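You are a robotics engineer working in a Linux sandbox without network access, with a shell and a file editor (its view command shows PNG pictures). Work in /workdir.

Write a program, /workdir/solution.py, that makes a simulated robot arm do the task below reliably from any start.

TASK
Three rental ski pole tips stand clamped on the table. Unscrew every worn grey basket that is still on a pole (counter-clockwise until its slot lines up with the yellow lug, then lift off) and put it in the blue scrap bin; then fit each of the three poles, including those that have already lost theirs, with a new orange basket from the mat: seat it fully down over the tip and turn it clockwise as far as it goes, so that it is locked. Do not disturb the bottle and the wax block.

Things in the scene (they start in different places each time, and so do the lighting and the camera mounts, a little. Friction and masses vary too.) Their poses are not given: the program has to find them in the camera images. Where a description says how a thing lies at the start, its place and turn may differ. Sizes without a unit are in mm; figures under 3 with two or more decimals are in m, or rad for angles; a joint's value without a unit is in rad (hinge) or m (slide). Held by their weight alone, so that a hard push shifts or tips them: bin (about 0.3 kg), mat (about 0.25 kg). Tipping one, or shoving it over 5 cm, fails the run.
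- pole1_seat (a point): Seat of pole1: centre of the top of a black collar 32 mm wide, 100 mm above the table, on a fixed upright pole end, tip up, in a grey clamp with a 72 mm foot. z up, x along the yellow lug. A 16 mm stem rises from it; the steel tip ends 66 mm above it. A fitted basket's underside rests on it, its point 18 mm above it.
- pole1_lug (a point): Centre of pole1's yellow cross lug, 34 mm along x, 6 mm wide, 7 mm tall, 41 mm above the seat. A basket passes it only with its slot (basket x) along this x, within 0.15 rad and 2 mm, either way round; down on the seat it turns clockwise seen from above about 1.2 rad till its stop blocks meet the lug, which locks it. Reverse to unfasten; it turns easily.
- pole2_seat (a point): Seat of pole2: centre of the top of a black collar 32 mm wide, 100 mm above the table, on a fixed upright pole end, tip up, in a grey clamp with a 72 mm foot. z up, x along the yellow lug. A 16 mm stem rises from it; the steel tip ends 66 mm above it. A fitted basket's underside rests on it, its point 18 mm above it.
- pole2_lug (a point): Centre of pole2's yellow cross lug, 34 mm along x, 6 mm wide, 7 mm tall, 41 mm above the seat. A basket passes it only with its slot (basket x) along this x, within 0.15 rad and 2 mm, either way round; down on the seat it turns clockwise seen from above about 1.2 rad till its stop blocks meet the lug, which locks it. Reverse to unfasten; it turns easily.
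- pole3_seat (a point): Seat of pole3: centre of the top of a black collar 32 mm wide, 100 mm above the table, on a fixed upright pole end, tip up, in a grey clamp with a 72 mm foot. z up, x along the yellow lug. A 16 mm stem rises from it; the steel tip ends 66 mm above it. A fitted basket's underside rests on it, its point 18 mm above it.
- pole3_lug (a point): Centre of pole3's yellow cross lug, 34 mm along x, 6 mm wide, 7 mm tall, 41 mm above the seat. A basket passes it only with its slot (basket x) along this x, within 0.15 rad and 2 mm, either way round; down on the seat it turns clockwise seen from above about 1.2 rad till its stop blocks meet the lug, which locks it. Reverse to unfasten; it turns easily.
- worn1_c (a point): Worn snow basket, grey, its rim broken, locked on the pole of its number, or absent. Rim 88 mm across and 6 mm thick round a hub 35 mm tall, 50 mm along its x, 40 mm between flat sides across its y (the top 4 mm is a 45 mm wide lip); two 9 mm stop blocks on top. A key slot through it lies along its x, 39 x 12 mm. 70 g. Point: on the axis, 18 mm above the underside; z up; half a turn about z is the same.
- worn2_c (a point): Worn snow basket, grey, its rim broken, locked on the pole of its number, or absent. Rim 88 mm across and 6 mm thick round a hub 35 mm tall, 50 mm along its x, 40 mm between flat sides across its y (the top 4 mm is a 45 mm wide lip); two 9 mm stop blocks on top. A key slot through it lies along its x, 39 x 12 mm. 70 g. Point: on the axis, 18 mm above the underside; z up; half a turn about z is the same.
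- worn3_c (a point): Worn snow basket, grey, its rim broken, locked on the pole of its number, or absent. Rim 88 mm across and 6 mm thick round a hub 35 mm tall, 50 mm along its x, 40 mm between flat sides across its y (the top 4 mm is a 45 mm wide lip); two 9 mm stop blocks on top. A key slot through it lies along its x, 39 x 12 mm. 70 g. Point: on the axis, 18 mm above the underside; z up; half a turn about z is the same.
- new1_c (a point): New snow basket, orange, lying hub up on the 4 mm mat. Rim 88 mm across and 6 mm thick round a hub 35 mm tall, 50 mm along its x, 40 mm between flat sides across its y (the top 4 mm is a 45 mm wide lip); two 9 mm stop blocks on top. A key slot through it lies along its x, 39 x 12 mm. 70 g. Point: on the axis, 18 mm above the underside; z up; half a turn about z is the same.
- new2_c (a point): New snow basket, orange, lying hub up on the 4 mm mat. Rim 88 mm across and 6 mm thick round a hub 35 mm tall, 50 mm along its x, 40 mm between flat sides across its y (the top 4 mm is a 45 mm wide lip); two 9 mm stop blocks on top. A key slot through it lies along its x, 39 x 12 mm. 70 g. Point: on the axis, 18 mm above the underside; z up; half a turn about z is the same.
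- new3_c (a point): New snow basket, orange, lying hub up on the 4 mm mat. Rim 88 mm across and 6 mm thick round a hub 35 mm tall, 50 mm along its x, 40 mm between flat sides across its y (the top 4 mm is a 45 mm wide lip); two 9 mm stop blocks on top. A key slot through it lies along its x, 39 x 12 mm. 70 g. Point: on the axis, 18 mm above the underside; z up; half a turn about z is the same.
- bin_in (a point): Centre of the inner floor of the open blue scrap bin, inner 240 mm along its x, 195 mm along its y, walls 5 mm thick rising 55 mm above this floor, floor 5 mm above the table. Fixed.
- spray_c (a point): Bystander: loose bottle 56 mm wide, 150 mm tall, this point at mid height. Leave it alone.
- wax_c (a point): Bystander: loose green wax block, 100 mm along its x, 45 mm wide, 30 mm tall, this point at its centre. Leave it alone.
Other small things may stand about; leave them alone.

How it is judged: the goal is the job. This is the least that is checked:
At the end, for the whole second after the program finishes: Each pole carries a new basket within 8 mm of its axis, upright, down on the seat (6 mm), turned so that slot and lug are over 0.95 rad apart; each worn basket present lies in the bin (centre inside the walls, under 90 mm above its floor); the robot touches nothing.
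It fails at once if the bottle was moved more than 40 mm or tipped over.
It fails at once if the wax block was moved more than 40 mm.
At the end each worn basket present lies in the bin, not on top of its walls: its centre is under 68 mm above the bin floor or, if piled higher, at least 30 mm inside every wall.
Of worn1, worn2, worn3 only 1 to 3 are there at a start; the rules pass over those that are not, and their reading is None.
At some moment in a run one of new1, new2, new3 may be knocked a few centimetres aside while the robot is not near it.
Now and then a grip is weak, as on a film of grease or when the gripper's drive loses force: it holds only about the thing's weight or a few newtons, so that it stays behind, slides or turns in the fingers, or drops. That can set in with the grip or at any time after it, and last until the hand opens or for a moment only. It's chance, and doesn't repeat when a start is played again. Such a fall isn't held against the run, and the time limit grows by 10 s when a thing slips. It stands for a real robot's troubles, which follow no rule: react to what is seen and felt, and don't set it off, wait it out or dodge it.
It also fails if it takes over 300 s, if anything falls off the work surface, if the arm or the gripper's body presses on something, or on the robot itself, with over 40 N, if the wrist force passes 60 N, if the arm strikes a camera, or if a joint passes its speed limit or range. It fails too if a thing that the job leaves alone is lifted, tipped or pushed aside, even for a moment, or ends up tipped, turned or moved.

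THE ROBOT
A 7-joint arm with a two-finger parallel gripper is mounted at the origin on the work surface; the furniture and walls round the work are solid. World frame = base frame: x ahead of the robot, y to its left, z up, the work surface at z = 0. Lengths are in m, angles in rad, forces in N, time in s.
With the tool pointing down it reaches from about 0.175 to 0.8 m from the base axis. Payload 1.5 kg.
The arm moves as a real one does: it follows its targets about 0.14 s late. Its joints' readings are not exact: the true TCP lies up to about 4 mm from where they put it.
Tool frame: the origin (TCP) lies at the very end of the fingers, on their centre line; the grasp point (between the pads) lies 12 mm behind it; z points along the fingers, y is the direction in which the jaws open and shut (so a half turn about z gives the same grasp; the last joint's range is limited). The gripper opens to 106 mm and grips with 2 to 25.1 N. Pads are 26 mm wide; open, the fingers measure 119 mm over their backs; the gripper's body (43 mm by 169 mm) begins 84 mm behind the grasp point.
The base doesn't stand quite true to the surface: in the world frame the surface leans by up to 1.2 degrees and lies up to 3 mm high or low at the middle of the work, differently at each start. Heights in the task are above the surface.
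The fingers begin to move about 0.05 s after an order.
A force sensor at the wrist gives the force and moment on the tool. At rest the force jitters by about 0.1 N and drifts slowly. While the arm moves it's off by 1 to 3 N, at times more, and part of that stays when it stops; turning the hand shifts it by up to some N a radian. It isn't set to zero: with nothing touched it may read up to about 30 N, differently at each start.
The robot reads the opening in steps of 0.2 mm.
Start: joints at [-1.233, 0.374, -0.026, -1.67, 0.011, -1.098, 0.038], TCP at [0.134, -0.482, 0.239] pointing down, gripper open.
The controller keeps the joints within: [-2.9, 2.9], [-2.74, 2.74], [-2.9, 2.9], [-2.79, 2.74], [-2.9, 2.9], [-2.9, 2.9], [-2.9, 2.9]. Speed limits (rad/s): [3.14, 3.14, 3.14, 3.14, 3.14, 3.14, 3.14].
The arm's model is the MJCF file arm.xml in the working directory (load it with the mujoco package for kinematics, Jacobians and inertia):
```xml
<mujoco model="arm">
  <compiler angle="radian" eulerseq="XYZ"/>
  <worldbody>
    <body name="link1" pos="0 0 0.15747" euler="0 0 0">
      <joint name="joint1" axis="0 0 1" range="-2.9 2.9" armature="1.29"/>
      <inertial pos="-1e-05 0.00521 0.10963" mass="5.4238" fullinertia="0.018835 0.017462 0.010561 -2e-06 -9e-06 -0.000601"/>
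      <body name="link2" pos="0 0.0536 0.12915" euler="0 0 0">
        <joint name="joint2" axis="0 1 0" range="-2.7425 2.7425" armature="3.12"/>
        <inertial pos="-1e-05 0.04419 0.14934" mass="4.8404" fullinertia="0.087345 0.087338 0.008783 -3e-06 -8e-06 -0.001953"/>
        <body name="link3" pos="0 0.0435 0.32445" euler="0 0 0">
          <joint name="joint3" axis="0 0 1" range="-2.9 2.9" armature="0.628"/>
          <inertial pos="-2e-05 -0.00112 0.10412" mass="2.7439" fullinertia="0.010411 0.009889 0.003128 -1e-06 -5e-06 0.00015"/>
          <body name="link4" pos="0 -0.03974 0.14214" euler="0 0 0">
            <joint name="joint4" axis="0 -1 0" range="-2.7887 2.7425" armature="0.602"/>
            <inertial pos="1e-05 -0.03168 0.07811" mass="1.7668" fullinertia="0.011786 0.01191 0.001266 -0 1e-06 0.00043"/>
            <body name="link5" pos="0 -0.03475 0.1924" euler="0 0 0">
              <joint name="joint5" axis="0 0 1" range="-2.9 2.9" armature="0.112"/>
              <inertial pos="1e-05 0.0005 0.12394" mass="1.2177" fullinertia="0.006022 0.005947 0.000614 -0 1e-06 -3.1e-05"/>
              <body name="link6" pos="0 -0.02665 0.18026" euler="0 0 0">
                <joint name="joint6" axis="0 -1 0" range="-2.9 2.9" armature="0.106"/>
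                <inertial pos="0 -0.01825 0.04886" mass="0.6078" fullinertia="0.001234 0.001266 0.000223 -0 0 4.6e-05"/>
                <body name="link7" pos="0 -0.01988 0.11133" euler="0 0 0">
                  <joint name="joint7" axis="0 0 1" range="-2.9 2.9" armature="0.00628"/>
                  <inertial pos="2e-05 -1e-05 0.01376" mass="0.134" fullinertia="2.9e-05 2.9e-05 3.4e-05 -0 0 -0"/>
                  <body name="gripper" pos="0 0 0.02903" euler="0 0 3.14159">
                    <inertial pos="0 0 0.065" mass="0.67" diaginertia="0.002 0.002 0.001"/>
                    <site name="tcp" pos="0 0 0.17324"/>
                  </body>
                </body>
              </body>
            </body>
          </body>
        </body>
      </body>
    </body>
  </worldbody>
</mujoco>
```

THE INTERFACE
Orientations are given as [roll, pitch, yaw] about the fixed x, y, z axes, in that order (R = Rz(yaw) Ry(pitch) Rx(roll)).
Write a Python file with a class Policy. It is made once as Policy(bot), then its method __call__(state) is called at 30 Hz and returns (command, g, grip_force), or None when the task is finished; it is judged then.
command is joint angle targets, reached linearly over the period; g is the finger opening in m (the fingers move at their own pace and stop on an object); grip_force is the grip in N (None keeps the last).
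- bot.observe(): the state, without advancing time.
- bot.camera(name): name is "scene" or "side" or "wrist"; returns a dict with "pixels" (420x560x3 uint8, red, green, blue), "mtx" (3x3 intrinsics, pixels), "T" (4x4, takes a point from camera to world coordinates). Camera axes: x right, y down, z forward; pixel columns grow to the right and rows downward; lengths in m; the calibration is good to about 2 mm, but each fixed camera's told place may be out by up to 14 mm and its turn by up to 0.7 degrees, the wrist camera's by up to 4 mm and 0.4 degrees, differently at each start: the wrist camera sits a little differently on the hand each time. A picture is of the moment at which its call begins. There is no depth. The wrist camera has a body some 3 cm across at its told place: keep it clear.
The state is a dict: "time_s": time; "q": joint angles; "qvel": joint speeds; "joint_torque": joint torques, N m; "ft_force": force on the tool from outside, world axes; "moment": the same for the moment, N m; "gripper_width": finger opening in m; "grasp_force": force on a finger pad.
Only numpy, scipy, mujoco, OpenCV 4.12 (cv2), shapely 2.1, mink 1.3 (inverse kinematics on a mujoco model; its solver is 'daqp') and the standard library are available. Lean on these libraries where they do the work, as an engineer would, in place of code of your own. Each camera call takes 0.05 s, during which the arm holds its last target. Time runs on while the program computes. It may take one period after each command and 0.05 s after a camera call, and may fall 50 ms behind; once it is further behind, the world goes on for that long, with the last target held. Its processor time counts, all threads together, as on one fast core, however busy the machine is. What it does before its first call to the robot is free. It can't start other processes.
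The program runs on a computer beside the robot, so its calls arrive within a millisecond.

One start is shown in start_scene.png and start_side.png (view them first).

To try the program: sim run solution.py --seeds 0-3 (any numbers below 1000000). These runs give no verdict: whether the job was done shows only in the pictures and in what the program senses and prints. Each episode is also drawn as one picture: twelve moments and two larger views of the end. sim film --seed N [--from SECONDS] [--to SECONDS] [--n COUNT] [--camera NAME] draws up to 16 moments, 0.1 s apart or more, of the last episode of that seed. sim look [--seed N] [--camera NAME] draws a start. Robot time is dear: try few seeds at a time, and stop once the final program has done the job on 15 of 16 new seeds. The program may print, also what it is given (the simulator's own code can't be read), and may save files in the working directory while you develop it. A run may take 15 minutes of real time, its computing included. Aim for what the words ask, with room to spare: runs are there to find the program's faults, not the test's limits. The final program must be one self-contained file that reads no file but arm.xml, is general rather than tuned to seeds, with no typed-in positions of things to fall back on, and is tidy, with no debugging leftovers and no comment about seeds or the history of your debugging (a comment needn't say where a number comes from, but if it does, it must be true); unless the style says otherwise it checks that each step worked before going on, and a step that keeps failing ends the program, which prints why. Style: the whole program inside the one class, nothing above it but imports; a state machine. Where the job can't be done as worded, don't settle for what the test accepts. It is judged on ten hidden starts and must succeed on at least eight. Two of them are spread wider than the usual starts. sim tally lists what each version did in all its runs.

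View /workdir/start_scene.png

View /workdir/start_side.png

```bash
cd /workdir; ls -la; sim --help; sim run --help; sim look --help; sim film --help; nproc; python -V
```

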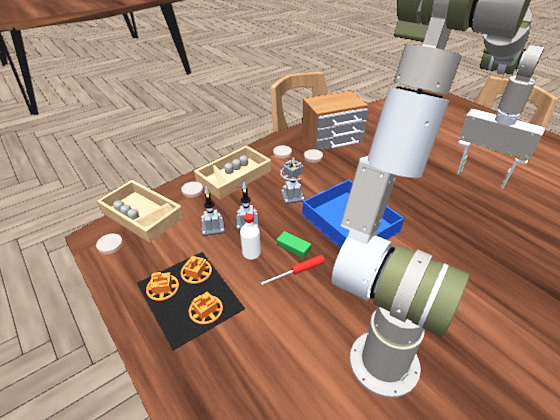

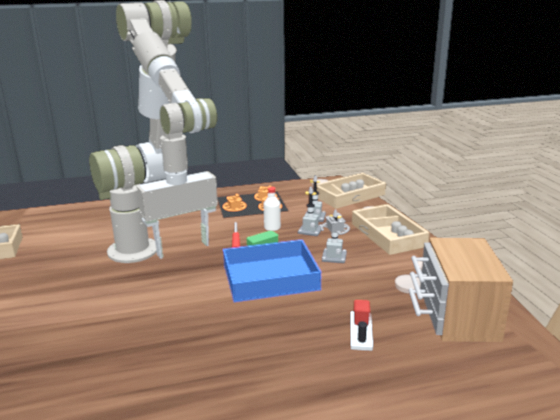

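```text
total 784
drwxr-xr-x  3 agent agent   4096 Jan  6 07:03 .
drwxr-xr-x 23 root  root    4096 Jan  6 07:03 ..
-rw-r--r--  1 agent agent   2411 Jan  1  1970 arm.xml
drwxr-xr-x  2 agent agent   4096 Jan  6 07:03 pics
-rw-r--r--  1 agent agent 457426 Jan  1  1970 start_scene.png
-rw-r--r--  1 agent agent 325166 Jan  1  1970 start_side.png
usage: sim [-h] {run,look,film,tally} ...

positional arguments:
  {run,look,film,tally}

options:
  -h, --help            show this help message and exit
usage: sim run [-h] [--seeds SEEDS] [--film] program

positional arguments:
  program

options:
  -h, --help     show this help message and exit
  --seeds SEEDS
  --film
usage: sim look [-h] [--seed SEED] [--camera CAMERA]

options:
  -h, --help       show this help message and exit
  --seed SEED
  --camera CAMERA
usage: sim film [-h] [--seed SEED] [--from START] [--to STOP] [--n N]
                [--camera CAMERA]

options:
  -h, --help       show this help message and exit
  --seed SEED
  --from START
  --to STOP
  --n N
  --camera CAMERA
4
Python 3.13.15
```

```bash
cd /workdir; for s in 0 1 2 3 4 5; do sim look --seed $s; done; sim look --seed 0 --camera wrist; ls pics; cat arm.xml | head -5; pip list 2>/dev/null
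```

```text
picture: /workdir/pics/look_1.png
picture: /workdir/pics/look_2.png
picture: /workdir/pics/look_3.png
picture: /workdir/pics/look_4.png
picture: /workdir/pics/look_5.png
picture: /workdir/pics/look_6.png
picture: /workdir/pics/look_7.png
look_1.png
look_2.png
look_3.png
look_4.png
look_5.png
look_6.png
look_7.png
<mujoco model="arm">
  <compiler angle="radian" eulerseq="XYZ"/>
  <worldbody>
    <body name="link1" pos="0 0 0.15747" euler="0 0 0">
      <joint name="joint1" axis="0 0 1" range="-2.9 2.9" armature="1.29"/>
```

```bash
cd /workdir; python -c "
import cv2,numpy as np
ims=[cv2.imread(f'pics/look_{i}.png') for i in range(1,8)]
print([i.shape for i in ims])
cv2.imwrite('m.png',np.vstack([np.hstack(ims[0:3]),np.hstack(ims[3:6])]))
"
```

View /workdir/m.png

View /workdir/pics/look_7.png

```text
[(420, 560, 3), (420, 560, 3), (420, 560, 3), (420, 560, 3), (420, 560, 3), (420, 560, 3), (420, 560, 3)]
```

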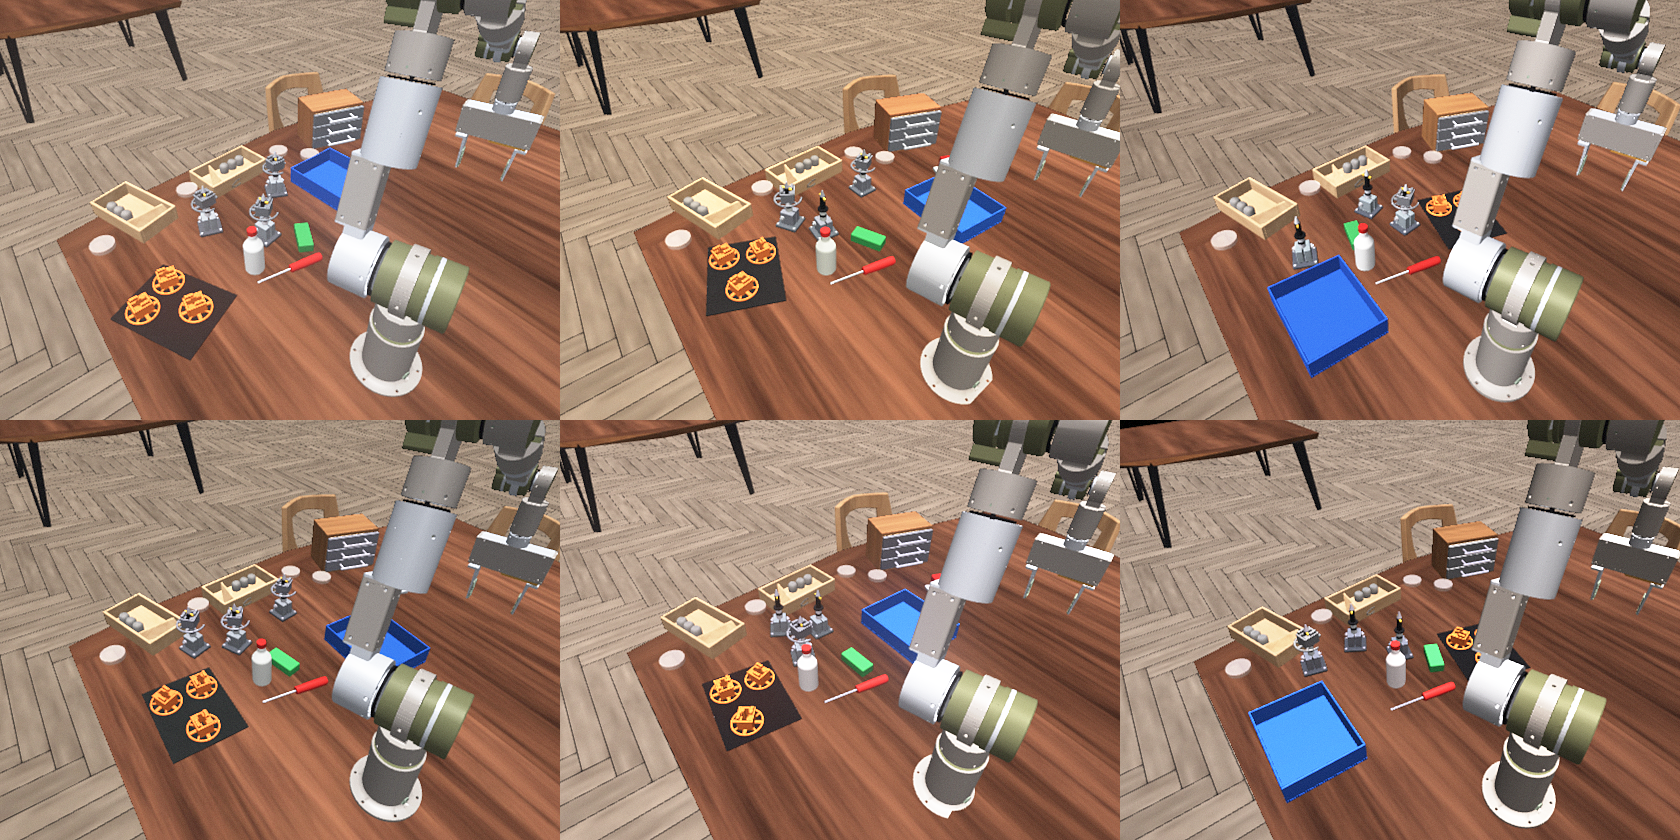

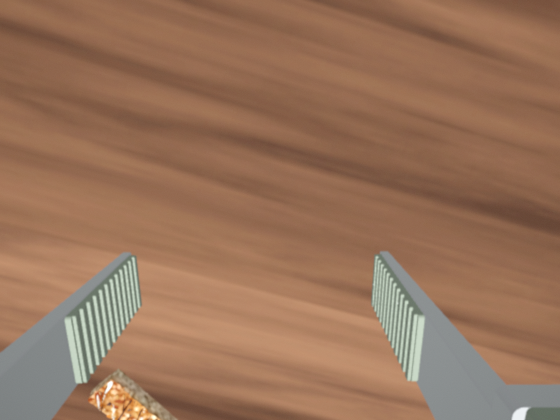

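```bash
cd /workdir; mkdir -p dev data; cat > dev/p0.py <<'E'
import numpy as np, mujoco, time
class Policy:
    def __init__(s,bot):
        s.bot=bot
        m=mujoco.MjModel.from_xml_path('arm.xml');d=mujoco.MjData(m)
        st=bot.observe();print(st)
        d.qpos[:]=st['q'];mujoco.mj_forward(m,d)
        T=np.eye(4);T[:3,:3]=d.site_xmat[0].reshape(3,3);T[:3,3]=d.site_xpos[0]
        np.set_printoptions(precision=4,suppress=True)
        print(T)
        for n in ['scene','side','wrist']:
            c=bot.camera(n);print(n,c.keys(),c['mtx'],c['T'],sep='\n')
        print(np.linalg.inv(T)@c['T'])
    def __call__(s,st): return None
E
sim run dev/p0.py --seeds 0-1
```

```text
seed 0: ran (1.45 s)
  peaks (forces smoothed over 0.04 s; joint_speed as a share of its limit): {'wrist_N': 0.07, 'joint_speed': 0.0}
  printed:
    {'time_s': 0.0, 'q': array([-1.23255595,  0.37381799, -0.02518102, -1.67683358,  0.01274977,
           -1.09865311,  0.03782408]), 'qvel': array([-2.63595148e-03, -6.48895814e-04, -2.79627941e-03,  6.25006589e-05,
           -1.12590738e-03, -2.18011247e-04,  5.05741043e-04]), 'joint_torque': array([-1.76154212e-01, -2.57651778e+01, -1.66866571e+00,  9.30963317e+00,
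           -6.60806657e-01,  5.78233240e-02,  2.34579735e-02]), 'ft_force': array([  4.30036041,   8.38430256, -14.05129806]), 'moment': array([ 0.27952057, -0.01418767,  0.0737926 ]), 'grasp_force': 0.0, 'gripper_width': 0.10608}
    [[ 0.2678 -0.9635 -0.0003  0.1337]
     [-0.9634 -0.2678  0.0079 -0.4781]
     [-0.0077 -0.0018 -1.      0.236 ]
     [ 0.      0.      0.      1.    ]]
    scene
    dict_keys(['pixels', 'mtx', 'T'])
    [[382.6727   0.     278.1794]
     [  0.     382.6727 213.8853]
     [  0.       0.       1.    ]]
    [[-0.6176 -0.5072  0.6011 -0.2135]
     [-0.7859  0.4287 -0.4457  0.4309]
     [-0.0316 -0.7476 -0.6634  0.8363]
     [ 0.      0.      0.      1.    ]]
    side
    dict_keys(['pixels', 'mtx', 'T'])
    [[538.5717   0.     280.7917]
     [  0.     538.5717 203.416 ]
     [  0.       0.       1.    ]]
    [[ 0.9675 -0.1248  0.22    0.0759]
     [-0.2511 -0.3668  0.8958 -1.6179]
     [-0.0311 -0.9219 -0.3862  0.7896]
     [ 0.      0.      0.      1.    ]]
    wrist
    dict_keys(['pixels', 'mtx', 'T'])
    [[363.491    0.     281.5911]
     [  0.     363.491  209.3551]
     [  0.       0.       1.    ]]
    [[-0.9631 -0.2599 -0.0706  0.1399]
     [-0.2693  0.9267  0.2622 -0.5517]
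     [-0.0027  0.2715 -0.9624  0.3895]
     [ 0.      0.      0.      1.    ]]
    [[ 0.0016 -0.9645 -0.2642  0.0713]
     [ 1.      0.0018 -0.0005  0.0135]
     [ 0.0009 -0.2642  0.9645 -0.154 ]
     [ 0.      0.      0.      1.    ]]
seed 1: ran (1.45 s)
  peaks (forces smoothed over 0.04 s; joint_speed as a share of its limit): {'wrist_N': 0.25, 'joint_speed': 0.0}
  printed:
    {'time_s': 0.0, 'q': array([-1.23281531,  0.38068805, -0.02545501, -1.6766528 ,  0.01258714,
           -1.09835844,  0.03779706]), 'qvel': array([-0.00149572,  0.0085238 ,  0.00300025, -0.00661511,  0.0034568 ,
           -0.00112496,  0.00037169]), 'joint_torque': array([ 3.30050083e-01, -2.34430011e+01, -1.40057174e+00,  9.19436493e+00,
           -5.89673581e-01,  4.94816865e-02,  2.31800862e-02]), 'ft_force': array([ 1.28144093, -7.9081479 , -3.62102782]), 'moment': array([ 0.02415262, -0.02138306,  0.02715915]), 'grasp_force': 0.0, 'gripper_width': 0.10608}
    [[ 0.2674 -0.9636 -0.0027  0.1334]
     [-0.9635 -0.2674  0.0138 -0.478 ]
     [-0.014  -0.0011 -0.9999  0.2327]
     [ 0.      0.      0.      1.    ]]
    scene
    dict_keys(['pixels', 'mtx', 'T'])
    [[382.6727   0.     278.1794]
     [  0.     382.6727 213.8853]
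     [  0.       0.       1.    ]]
    [[-0.5772 -0.5412  0.6115 -0.1804]
     [-0.8166  0.3803 -0.4342  0.4618]
     [ 0.0024 -0.75   -0.6615  0.8334]
     [ 0.      0.      0.      1.    ]]
    side
    dict_keys(['pixels', 'mtx', 'T'])
    [[538.5717   0.     280.7917]
     [  0.     538.5717 203.416 ]
     [  0.       0.       1.    ]]
    [[ 0.9695 -0.1293  0.2082  0.1073]
     [-0.2434 -0.4085  0.8797 -1.6039]
     [-0.0287 -0.9035 -0.4275  0.8363]
     [ 0.      0.      0.      1.    ]]
    wrist
    dict_keys(['pixels', 'mtx', 'T'])
    [[363.491    0.     281.5911]
     [  0.     363.491  209.3551]
     [  0.       0.       1.    ]]
    [[-0.9632 -0.2589 -0.0728  0.1399]
     [-0.2689  0.9251  0.268  -0.5525]
     [-0.0021  0.2777 -0.9607  0.3857]
     [ 0.      0.      0.      1.    ]]
    [[ 0.0016 -0.9645 -0.2642  0.0714]
     [ 1.      0.0018 -0.0005  0.0135]
     [ 0.0009 -0.2642  0.9645 -0.154 ]
     [ 0.      0.      0.      1.    ]]
2 run
```

```bash
cd /workdir; cat > dev/base.py <<'E'
import numpy as np, mujoco, time, pickle, cv2, mink
from scipy.spatial.transform import Rotation as Rot
np.set_printoptions(precision=4,suppress=True,linewidth=200)
class Base:
    def __init__(s,bot):
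        s.bot=bot
        s.m=mujoco.MjModel.from_xml_path('arm.xml');s.d=mujoco.MjData(s.m)
        s.cfg=mink.Configuration(s.m)
        s.task=mink.FrameTask('tcp','site',1.0,1.0,lm_damping=1e-3)
        s.post=mink.PostureTask(s.m,cost=np.array([0,0,1,0,0,0,0])*0.05); s.post.set_target(np.zeros(7))
        s.st=bot.observe(); s.q=s.st['q'].copy(); s.g=0.106; s.f=20
        T=s.fk(s.q); s.pose=np.r_[T[:3,3],np.arctan2(T[1,0],T[0,0])]
        s.gen=s.main(); s.shots=[]; s.log=[]
    def fk(s,q):
        s.d.qpos[:]=q;mujoco.mj_kinematics(s.m,s.d)
        T=np.eye(4);T[:3,:3]=s.d.site_xmat[0].reshape(3,3);T[:3,3]=s.d.site_xpos[0];return T
    def ik(s,p):
        R=Rot.from_euler('xyz',[np.pi,0,p[3]]).as_matrix()
        s.task.set_target(mink.SE3.from_rotation_and_translation(mink.SO3.from_matrix(R),p[:3]))
        s.cfg.update(s.q)
        for i in range(3):
            s.cfg.integrate_inplace(mink.solve_ik(s.cfg,[s.task,s.post],1.0,'daqp',damping=1e-6),1.0)
        return s.cfg.q.copy()
    def move(s,p,v=0.3,w=1.2):
        p=np.array(p,float);a=s.pose.copy()
        n=int(30*max(0.3,1.6*np.linalg.norm(p[:3]-a[:3])/v,1.6*abs(p[3]-a[3])/w))
        for i in range(1,n+1):
            u=i/n;u=u*u*u*(10-15*u+6*u*u);s.pose=a+(p-a)*u;s.q=s.ik(s.pose);yield
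    def wait(s,t):
        for i in range(int(t*30)):yield
    def shot(s,n='wrist'):
        st=s.bot.observe();c=s.bot.camera(n);c['q']=st['q'];c['F']=s.fk(st['q']);c['name']=n;c['w']=st['gripper_width'];c['pose']=s.pose.copy();s.shots.append(c);return c
    def __call__(s,st):
        s.st=st; s.log.append(dict(st,qc=s.q.copy(),pose=s.pose.copy()))
        try: next(s.gen)
        except StopIteration:
            pickle.dump((s.shots,s.log),open(f'data/{s.tag}_{int(time.time()*10)%10000000}.pkl','wb'));return None
        return s.q,s.g,s.f
E
cat dev/base.py > dev/p1.py; cat >> dev/p1.py <<'E'
class Policy(Base):
    tag='sv'
    def main(s):
        s.shot('scene');s.shot('side')
        for th in [-0.8,-0.4,0,0.4,0.8]:
            yield from s.move([0.52*np.cos(th),0.52*np.sin(th),0.38,th],v=0.5)
            yield from s.wait(0.5)
            s.shot()
        s.shot('scene');s.shot('side')
E
sim run dev/p1.py --seeds 0-2; ls data
```

```text
seed 0: ran (7.68 s)
  peaks (forces smoothed over 0.04 s; joint_speed as a share of its limit): {'wrist_N': 2.16, 'joint_speed': 0.36}
seed 1: ran (7.72 s)
  peaks (forces smoothed over 0.04 s; joint_speed as a share of its limit): {'wrist_N': 2.19, 'joint_speed': 0.36}
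seed 2: ran (7.68 s)
  peaks (forces smoothed over 0.04 s; joint_speed as a share of its limit): {'wrist_N': 2.15, 'joint_speed': 0.36}
seed 0 drawn, picture: /workdir/pics/film_5_0.png
seed 1 drawn, picture: /workdir/pics/film_5_1.png
seed 2 drawn, picture: /workdir/pics/film_5_2.png
3 run
sv_2191022.pkl
sv_2191023.pkl
sv_2191028.pkl
```

```bash
cd /workdir; python -c "
import pickle,glob,cv2,numpy as np
rows=[]
for f in sorted(glob.glob('data/sv*')):
    sh,log=pickle.load(open(f,'rb'))
    print(f,sh[0]['T'][:3,3])
    rows.append(np.hstack([s['pixels'] for s in sh[2:7:2]]))
cv2.imwrite('m.png',np.vstack(rows)[...,::-1])
"
```

View /workdir/m.png

```text
data/sv_2191022.pkl [-0.22394114  0.43475282  0.83235447]
data/sv_2191023.pkl [-0.21349562  0.43085234  0.83628448]
data/sv_2191028.pkl [-0.18043931  0.46175839  0.83336051]
```

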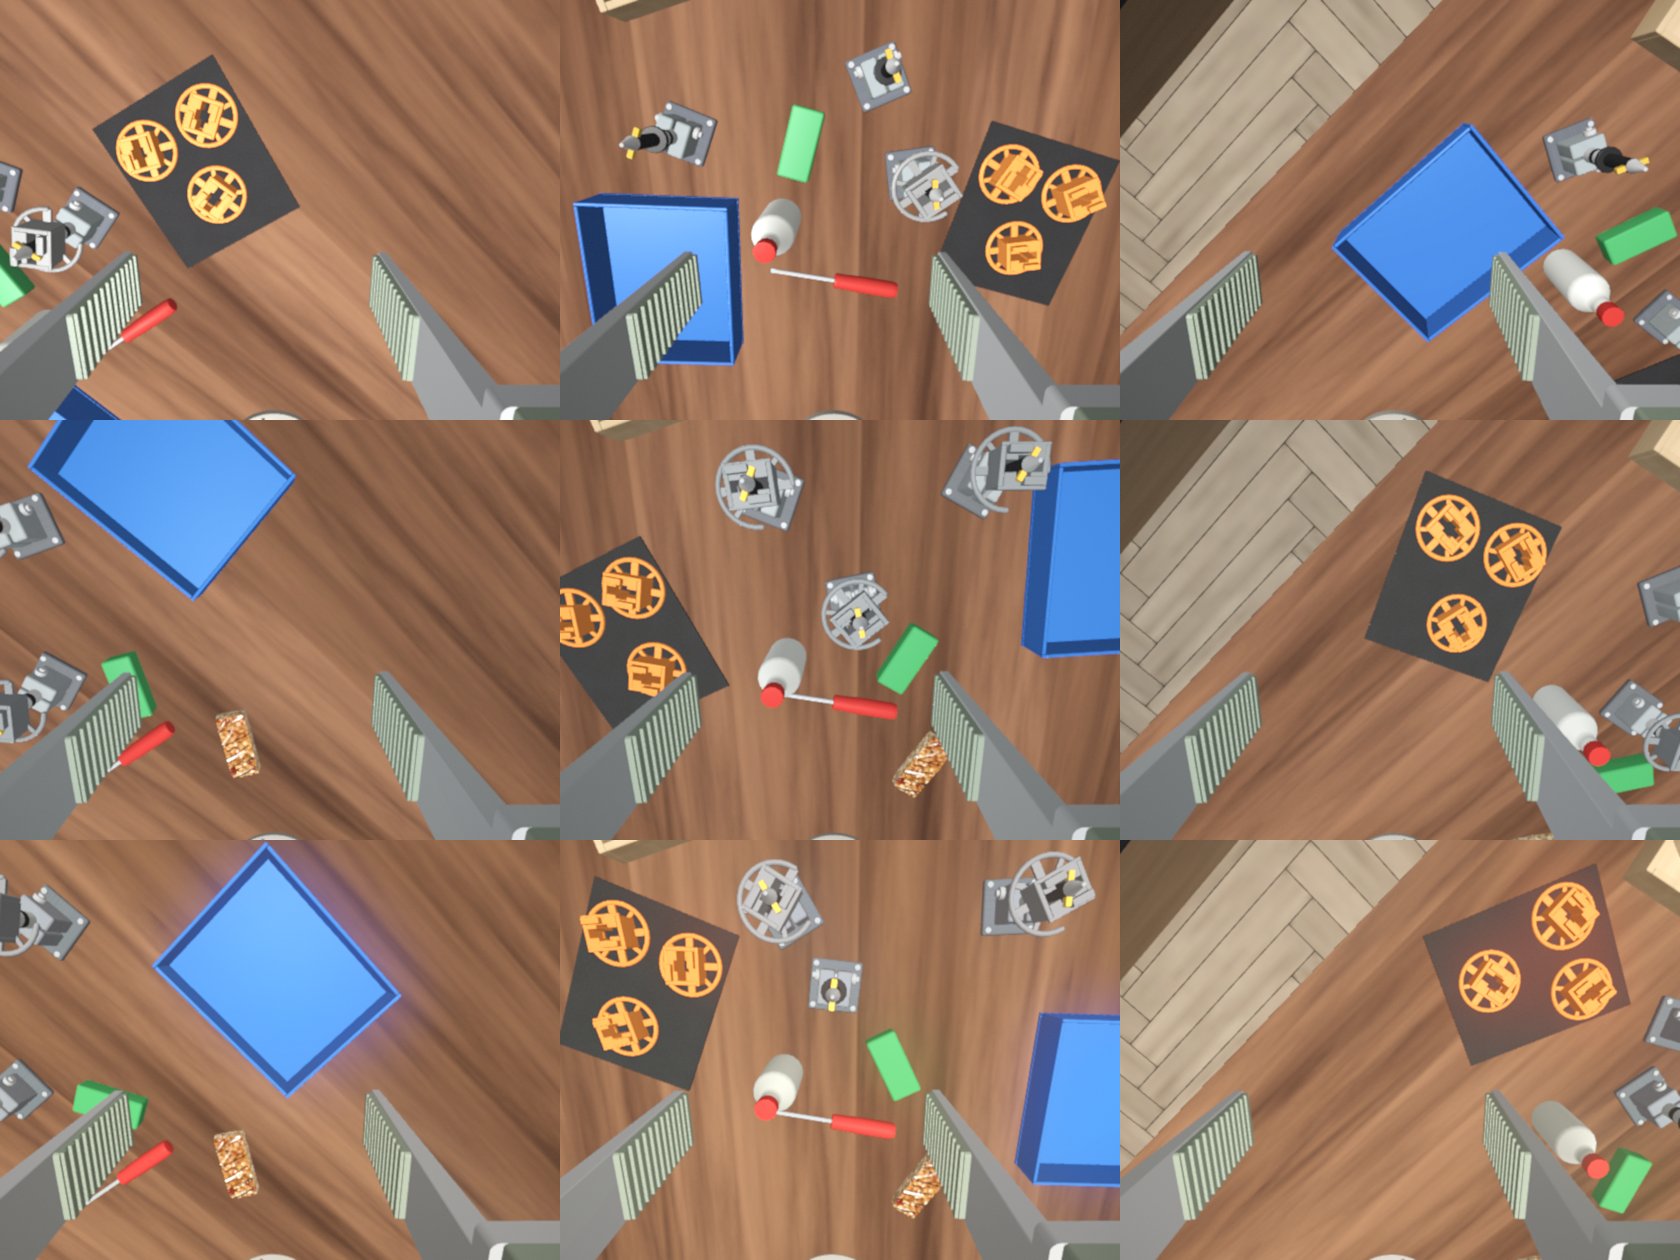

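```bash
cd /workdir; cat > dev/u.py <<'E'
import pickle,glob,cv2,numpy as np
np.set_printoptions(precision=4,suppress=True,linewidth=200)
def bp(c,uv,z):
    uv=np.atleast_2d(uv).astype(float)
    r=np.c_[uv,np.ones(len(uv))]@np.linalg.inv(c['mtx']).T@c['T'][:3,:3].T
    o=c['T'][:3,3]; return o+r*((z-o[2])/r[:,2])[:,None]
def pj(c,P):
    p=(np.atleast_2d(P)-c['T'][:3,3])@c['T'][:3,:3]@c['mtx'].T; return p[:,:2]/p[:,2:]
def load(f): return pickle.load(open(f,'rb'))
E
python -c "
from dev.u import *
for f in sorted(glob.glob('data/sv*')):
  sh,log=load(f)
  print(f)
  for c in sh[2:7]:
    h=cv2.cvtColor(c['pixels'],cv2.COLOR_RGB2HSV)
    m=cv2.inRange(h,(22,90,120),(35,255,255))
    n,l,s,ce=cv2.connectedComponentsWithStats(m)
    print([(s[i,4],bp(c,ce[i],0.144)[0,:2]) for i in range(1,n) if s[i,4]>15])
sh,log=load('data/sv_2191022.pkl')
print(bp(sh[2],[[205,115],[146,150],[217,195]],0.01))
print(bp(sh[4],[[205,250]],0.15),bp(sh[6],[[325,230]],0.05))
"
```

```text
data/sv_2191022.pkl
[(np.int32(1136), array([ 0.4554, -0.3742])), (np.int32(24), array([ 0.4586, -0.3588])), (np.int32(1102), array([ 0.4773, -0.3004])), (np.int32(1115), array([ 0.3906, -0.3168])), (np.int32(40), array([ 0.5153, -0.1148])), (np.int32(44), array([ 0.4912, -0.1177]))]
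[(np.int32(53), array([ 0.6466, -0.0597])), (np.int32(62), array([ 0.6236, -0.0694])), (np.int32(45), array([ 0.5141, -0.115 ])), (np.int32(39), array([ 0.4906, -0.1184]))]
[(np.int32(55), array([ 0.6452, -0.061 ])), (np.int32(57), array([ 0.6228, -0.0702])), (np.int32(57), array([0.5692, 0.2024])), (np.int32(53), array([0.5459, 0.2117])), (np.int32(18), array([ 0.531 , -0.1666])), (np.int32(45), array([ 0.5136, -0.1158])), (np.int32(37), array([ 0.4891, -0.119 ]))]
[(np.int32(49), array([0.5693, 0.1991])), (np.int32(50), array([0.5468, 0.2083])), (np.int32(18), array([ 0.6432, -0.0593])), (np.int32(58), array([ 0.6217, -0.0708])), (np.int32(43), array([ 0.5135, -0.1168])), (np.int32(49), array([ 0.4891, -0.1196]))]
[(np.int32(40), array([0.5724, 0.1952])), (np.int32(64), array([0.5485, 0.2053]))]
data/sv_2191023.pkl
[]
[(np.int32(44), array([ 0.6645, -0.2019])), (np.int32(69), array([ 0.6443, -0.1913])), (np.int32(60), array([ 0.505 , -0.0271])), (np.int32(49), array([ 0.4813, -0.0317]))]
[(np.int32(62), array([ 0.6653, -0.2046])), (np.int32(68), array([0.6476, 0.0762])), (np.int32(87), array([ 0.6435, -0.193 ])), (np.int32(65), array([0.6248, 0.0849])), (np.int32(51), array([ 0.5037, -0.0318])), (np.int32(39), array([ 0.4795, -0.0368]))]
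[(np.int32(57), array([0.6486, 0.0717])), (np.int32(77), array([0.6254, 0.0807])), (np.int32(55), array([ 0.5049, -0.0346])), (np.int32(53), array([ 0.4808, -0.0392]))]
[]
data/sv_2191028.pkl
[]
[(np.int32(71), array([ 0.6397, -0.2415])), (np.int32(71), array([ 0.5588, -0.005 ])), (np.int32(66), array([ 0.5344, -0.0019]))]
[(np.int32(68), array([ 0.6622, -0.2398])), (np.int32(54), array([0.6532, 0.064 ])), (np.int32(74), array([ 0.6382, -0.2411])), (np.int32(63), array([0.6326, 0.0518])), (np.int32(60), array([ 0.5572, -0.0058])), (np.int32(57), array([ 0.5327, -0.0033]))]
[(np.int32(60), array([0.6516, 0.0637])), (np.int32(63), array([0.6312, 0.0513])), (np.int32(57), array([ 0.5564, -0.0069])), (np.int32(60), array([ 0.5321, -0.0043]))]
[]
[[ 0.4736 -0.3538  0.01  ]
 [ 0.5023 -0.2583  0.01  ]
 [ 0.3857 -0.2796  0.01  ]]
[[0.4384 0.0723 0.15  ]] [[0.3525 0.2551 0.05  ]]
```

```bash
cd /workdir; cat dev/base.py > dev/p2.py; cat >> dev/p2.py <<'E'
class Policy(Base):
    tag='cu'
    def over(s,xy,z,yaw,off):
        yield from s.move([xy[0]-off*np.cos(yaw),xy[1]-off*np.sin(yaw),z,yaw],v=0.4)
        yield from s.wait(0.6)
        s.shot()
    def main(s):
        yield from s.move([0.3,-0.4,0.3,-0.8])
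        b=(0.4736,-0.3538)
        yield from s.over(b,0.2,-0.6,0.06)
        yield from s.over(b,0.08,-0.6,0.07)
        yield from s.over(b,0.08,-0.6,0.0)
        yield from s.over(b,0.22,-0.6,0.0)
        for p in [(0.502,-0.117),(0.634,-0.065)]:
            for yaw,off in [(0,0.07),(0,0),(1.57,0),(3.0 if 0 else 2.4,0),(-1.57,0),(-2.4,0)]:
                yield from s.over(p,0.19,yaw,off)
        s.g=0.04
        yield from s.over(p,0.19,0,0.15)
        s.g=0.0
        yield from s.over(p,0.19,0,0.15)
E
sim run dev/p2.py --seeds 2; python -c "
from dev.u import *
sh,log=load(sorted(glob.glob('data/cu*'))[-1])
im=[s['pixels'] for s in sh]
cv2.imwrite('m.png',np.vstack([np.hstack(im[i:i+3]) for i in (0,3,6)])[...,::-1])
cv2.imwrite('m2.png',np.vstack([np.hstack(im[i:i+3]) for i in (9,12,15)])[...,::-1])
for s in sh: print(s['pose'],s['F'][:3,3]-s['pose'][:3],Ro if 0 else '',s['F'][:3,2])
"
```

View /workdir/m.png

View /workdir/m2.png

```text
seed 2: ran (43.37 s)
  peaks (forces smoothed over 0.04 s; joint_speed as a share of its limit): {'wrist_N': 2.32, 'joint_speed': 0.45}
seed 2 drawn, picture: /workdir/pics/film_6_2.png
1 run
[ 0.4241 -0.3199  0.2    -0.6   ] [-0.0003 -0.0005  0.0004]  [ 0.0004 -0.0007 -1.    ]
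[ 0.4158 -0.3143  0.08   -0.6   ] [0.0004 0.     0.0003]  [ 0.0006 -0.0003 -1.    ]
[ 0.4736 -0.3538  0.08   -0.6   ] [-0.0002  0.0002  0.0002]  [ 0.0001  0.     -1.    ]
[ 0.4736 -0.3538  0.22   -0.6   ] [-0.0002  0.0001 -0.0006]  [-0.0008  0.0008 -1.    ]
[ 0.432 -0.117  0.19   0.   ] [ 0.0001 -0.0004  0.0002]  [ 0.0004 -0.0005 -1.    ]
[ 0.502 -0.117  0.19   0.   ] [-0.0003 -0.     -0.0001]  [-0.0004  0.0001 -1.    ]
[ 0.502 -0.117  0.19   1.57 ] [-0.  0.  0.]  [-0.      0.0001 -1.    ]
[ 0.502 -0.117  0.19   2.4  ] [-0.  0.  0.]  [-0.0001  0.     -1.    ]
[ 0.502 -0.117  0.19  -1.57 ] [0.0002 0.0001 0.0001]  [ 0.0003  0.0001 -1.    ]
[ 0.502 -0.117  0.19  -2.4  ] [ 0.0002 -0.      0.0001]  [ 0.0003 -0.0001 -1.    ]
[ 0.564 -0.065  0.19   0.   ] [-0.      0.     -0.0001]  [-0.0001  0.     -1.    ]
[ 0.634 -0.065  0.19   0.   ] [-0.0002 -0.0001 -0.    ]  [-0.0003 -0.0002 -1.    ]
[ 0.634 -0.065  0.19   1.57 ] [0.     0.0001 0.0001]  [ 0.0002  0.0001 -1.    ]
[ 0.634 -0.065  0.19   2.4  ] [ 0.      0.0001 -0.0001]  [-0.0001  0.0001 -1.    ]
[ 0.634 -0.065  0.19  -1.57 ] [ 0.0001  0.0001 -0.    ]  [ 0. -0. -1.]
[ 0.634 -0.065  0.19  -2.4  ] [ 0.0001 -0.      0.0001]  [ 0.0002 -0.0002 -1.    ]
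[ 0.484 -0.065  0.19   0.   ] [ 0.     -0.0001  0.0003]  [ 0.0006 -0.0002 -1.    ]
[ 0.484 -0.065  0.19   0.   ] [-0. -0.  0.]  [ 0. -0. -1.]
```

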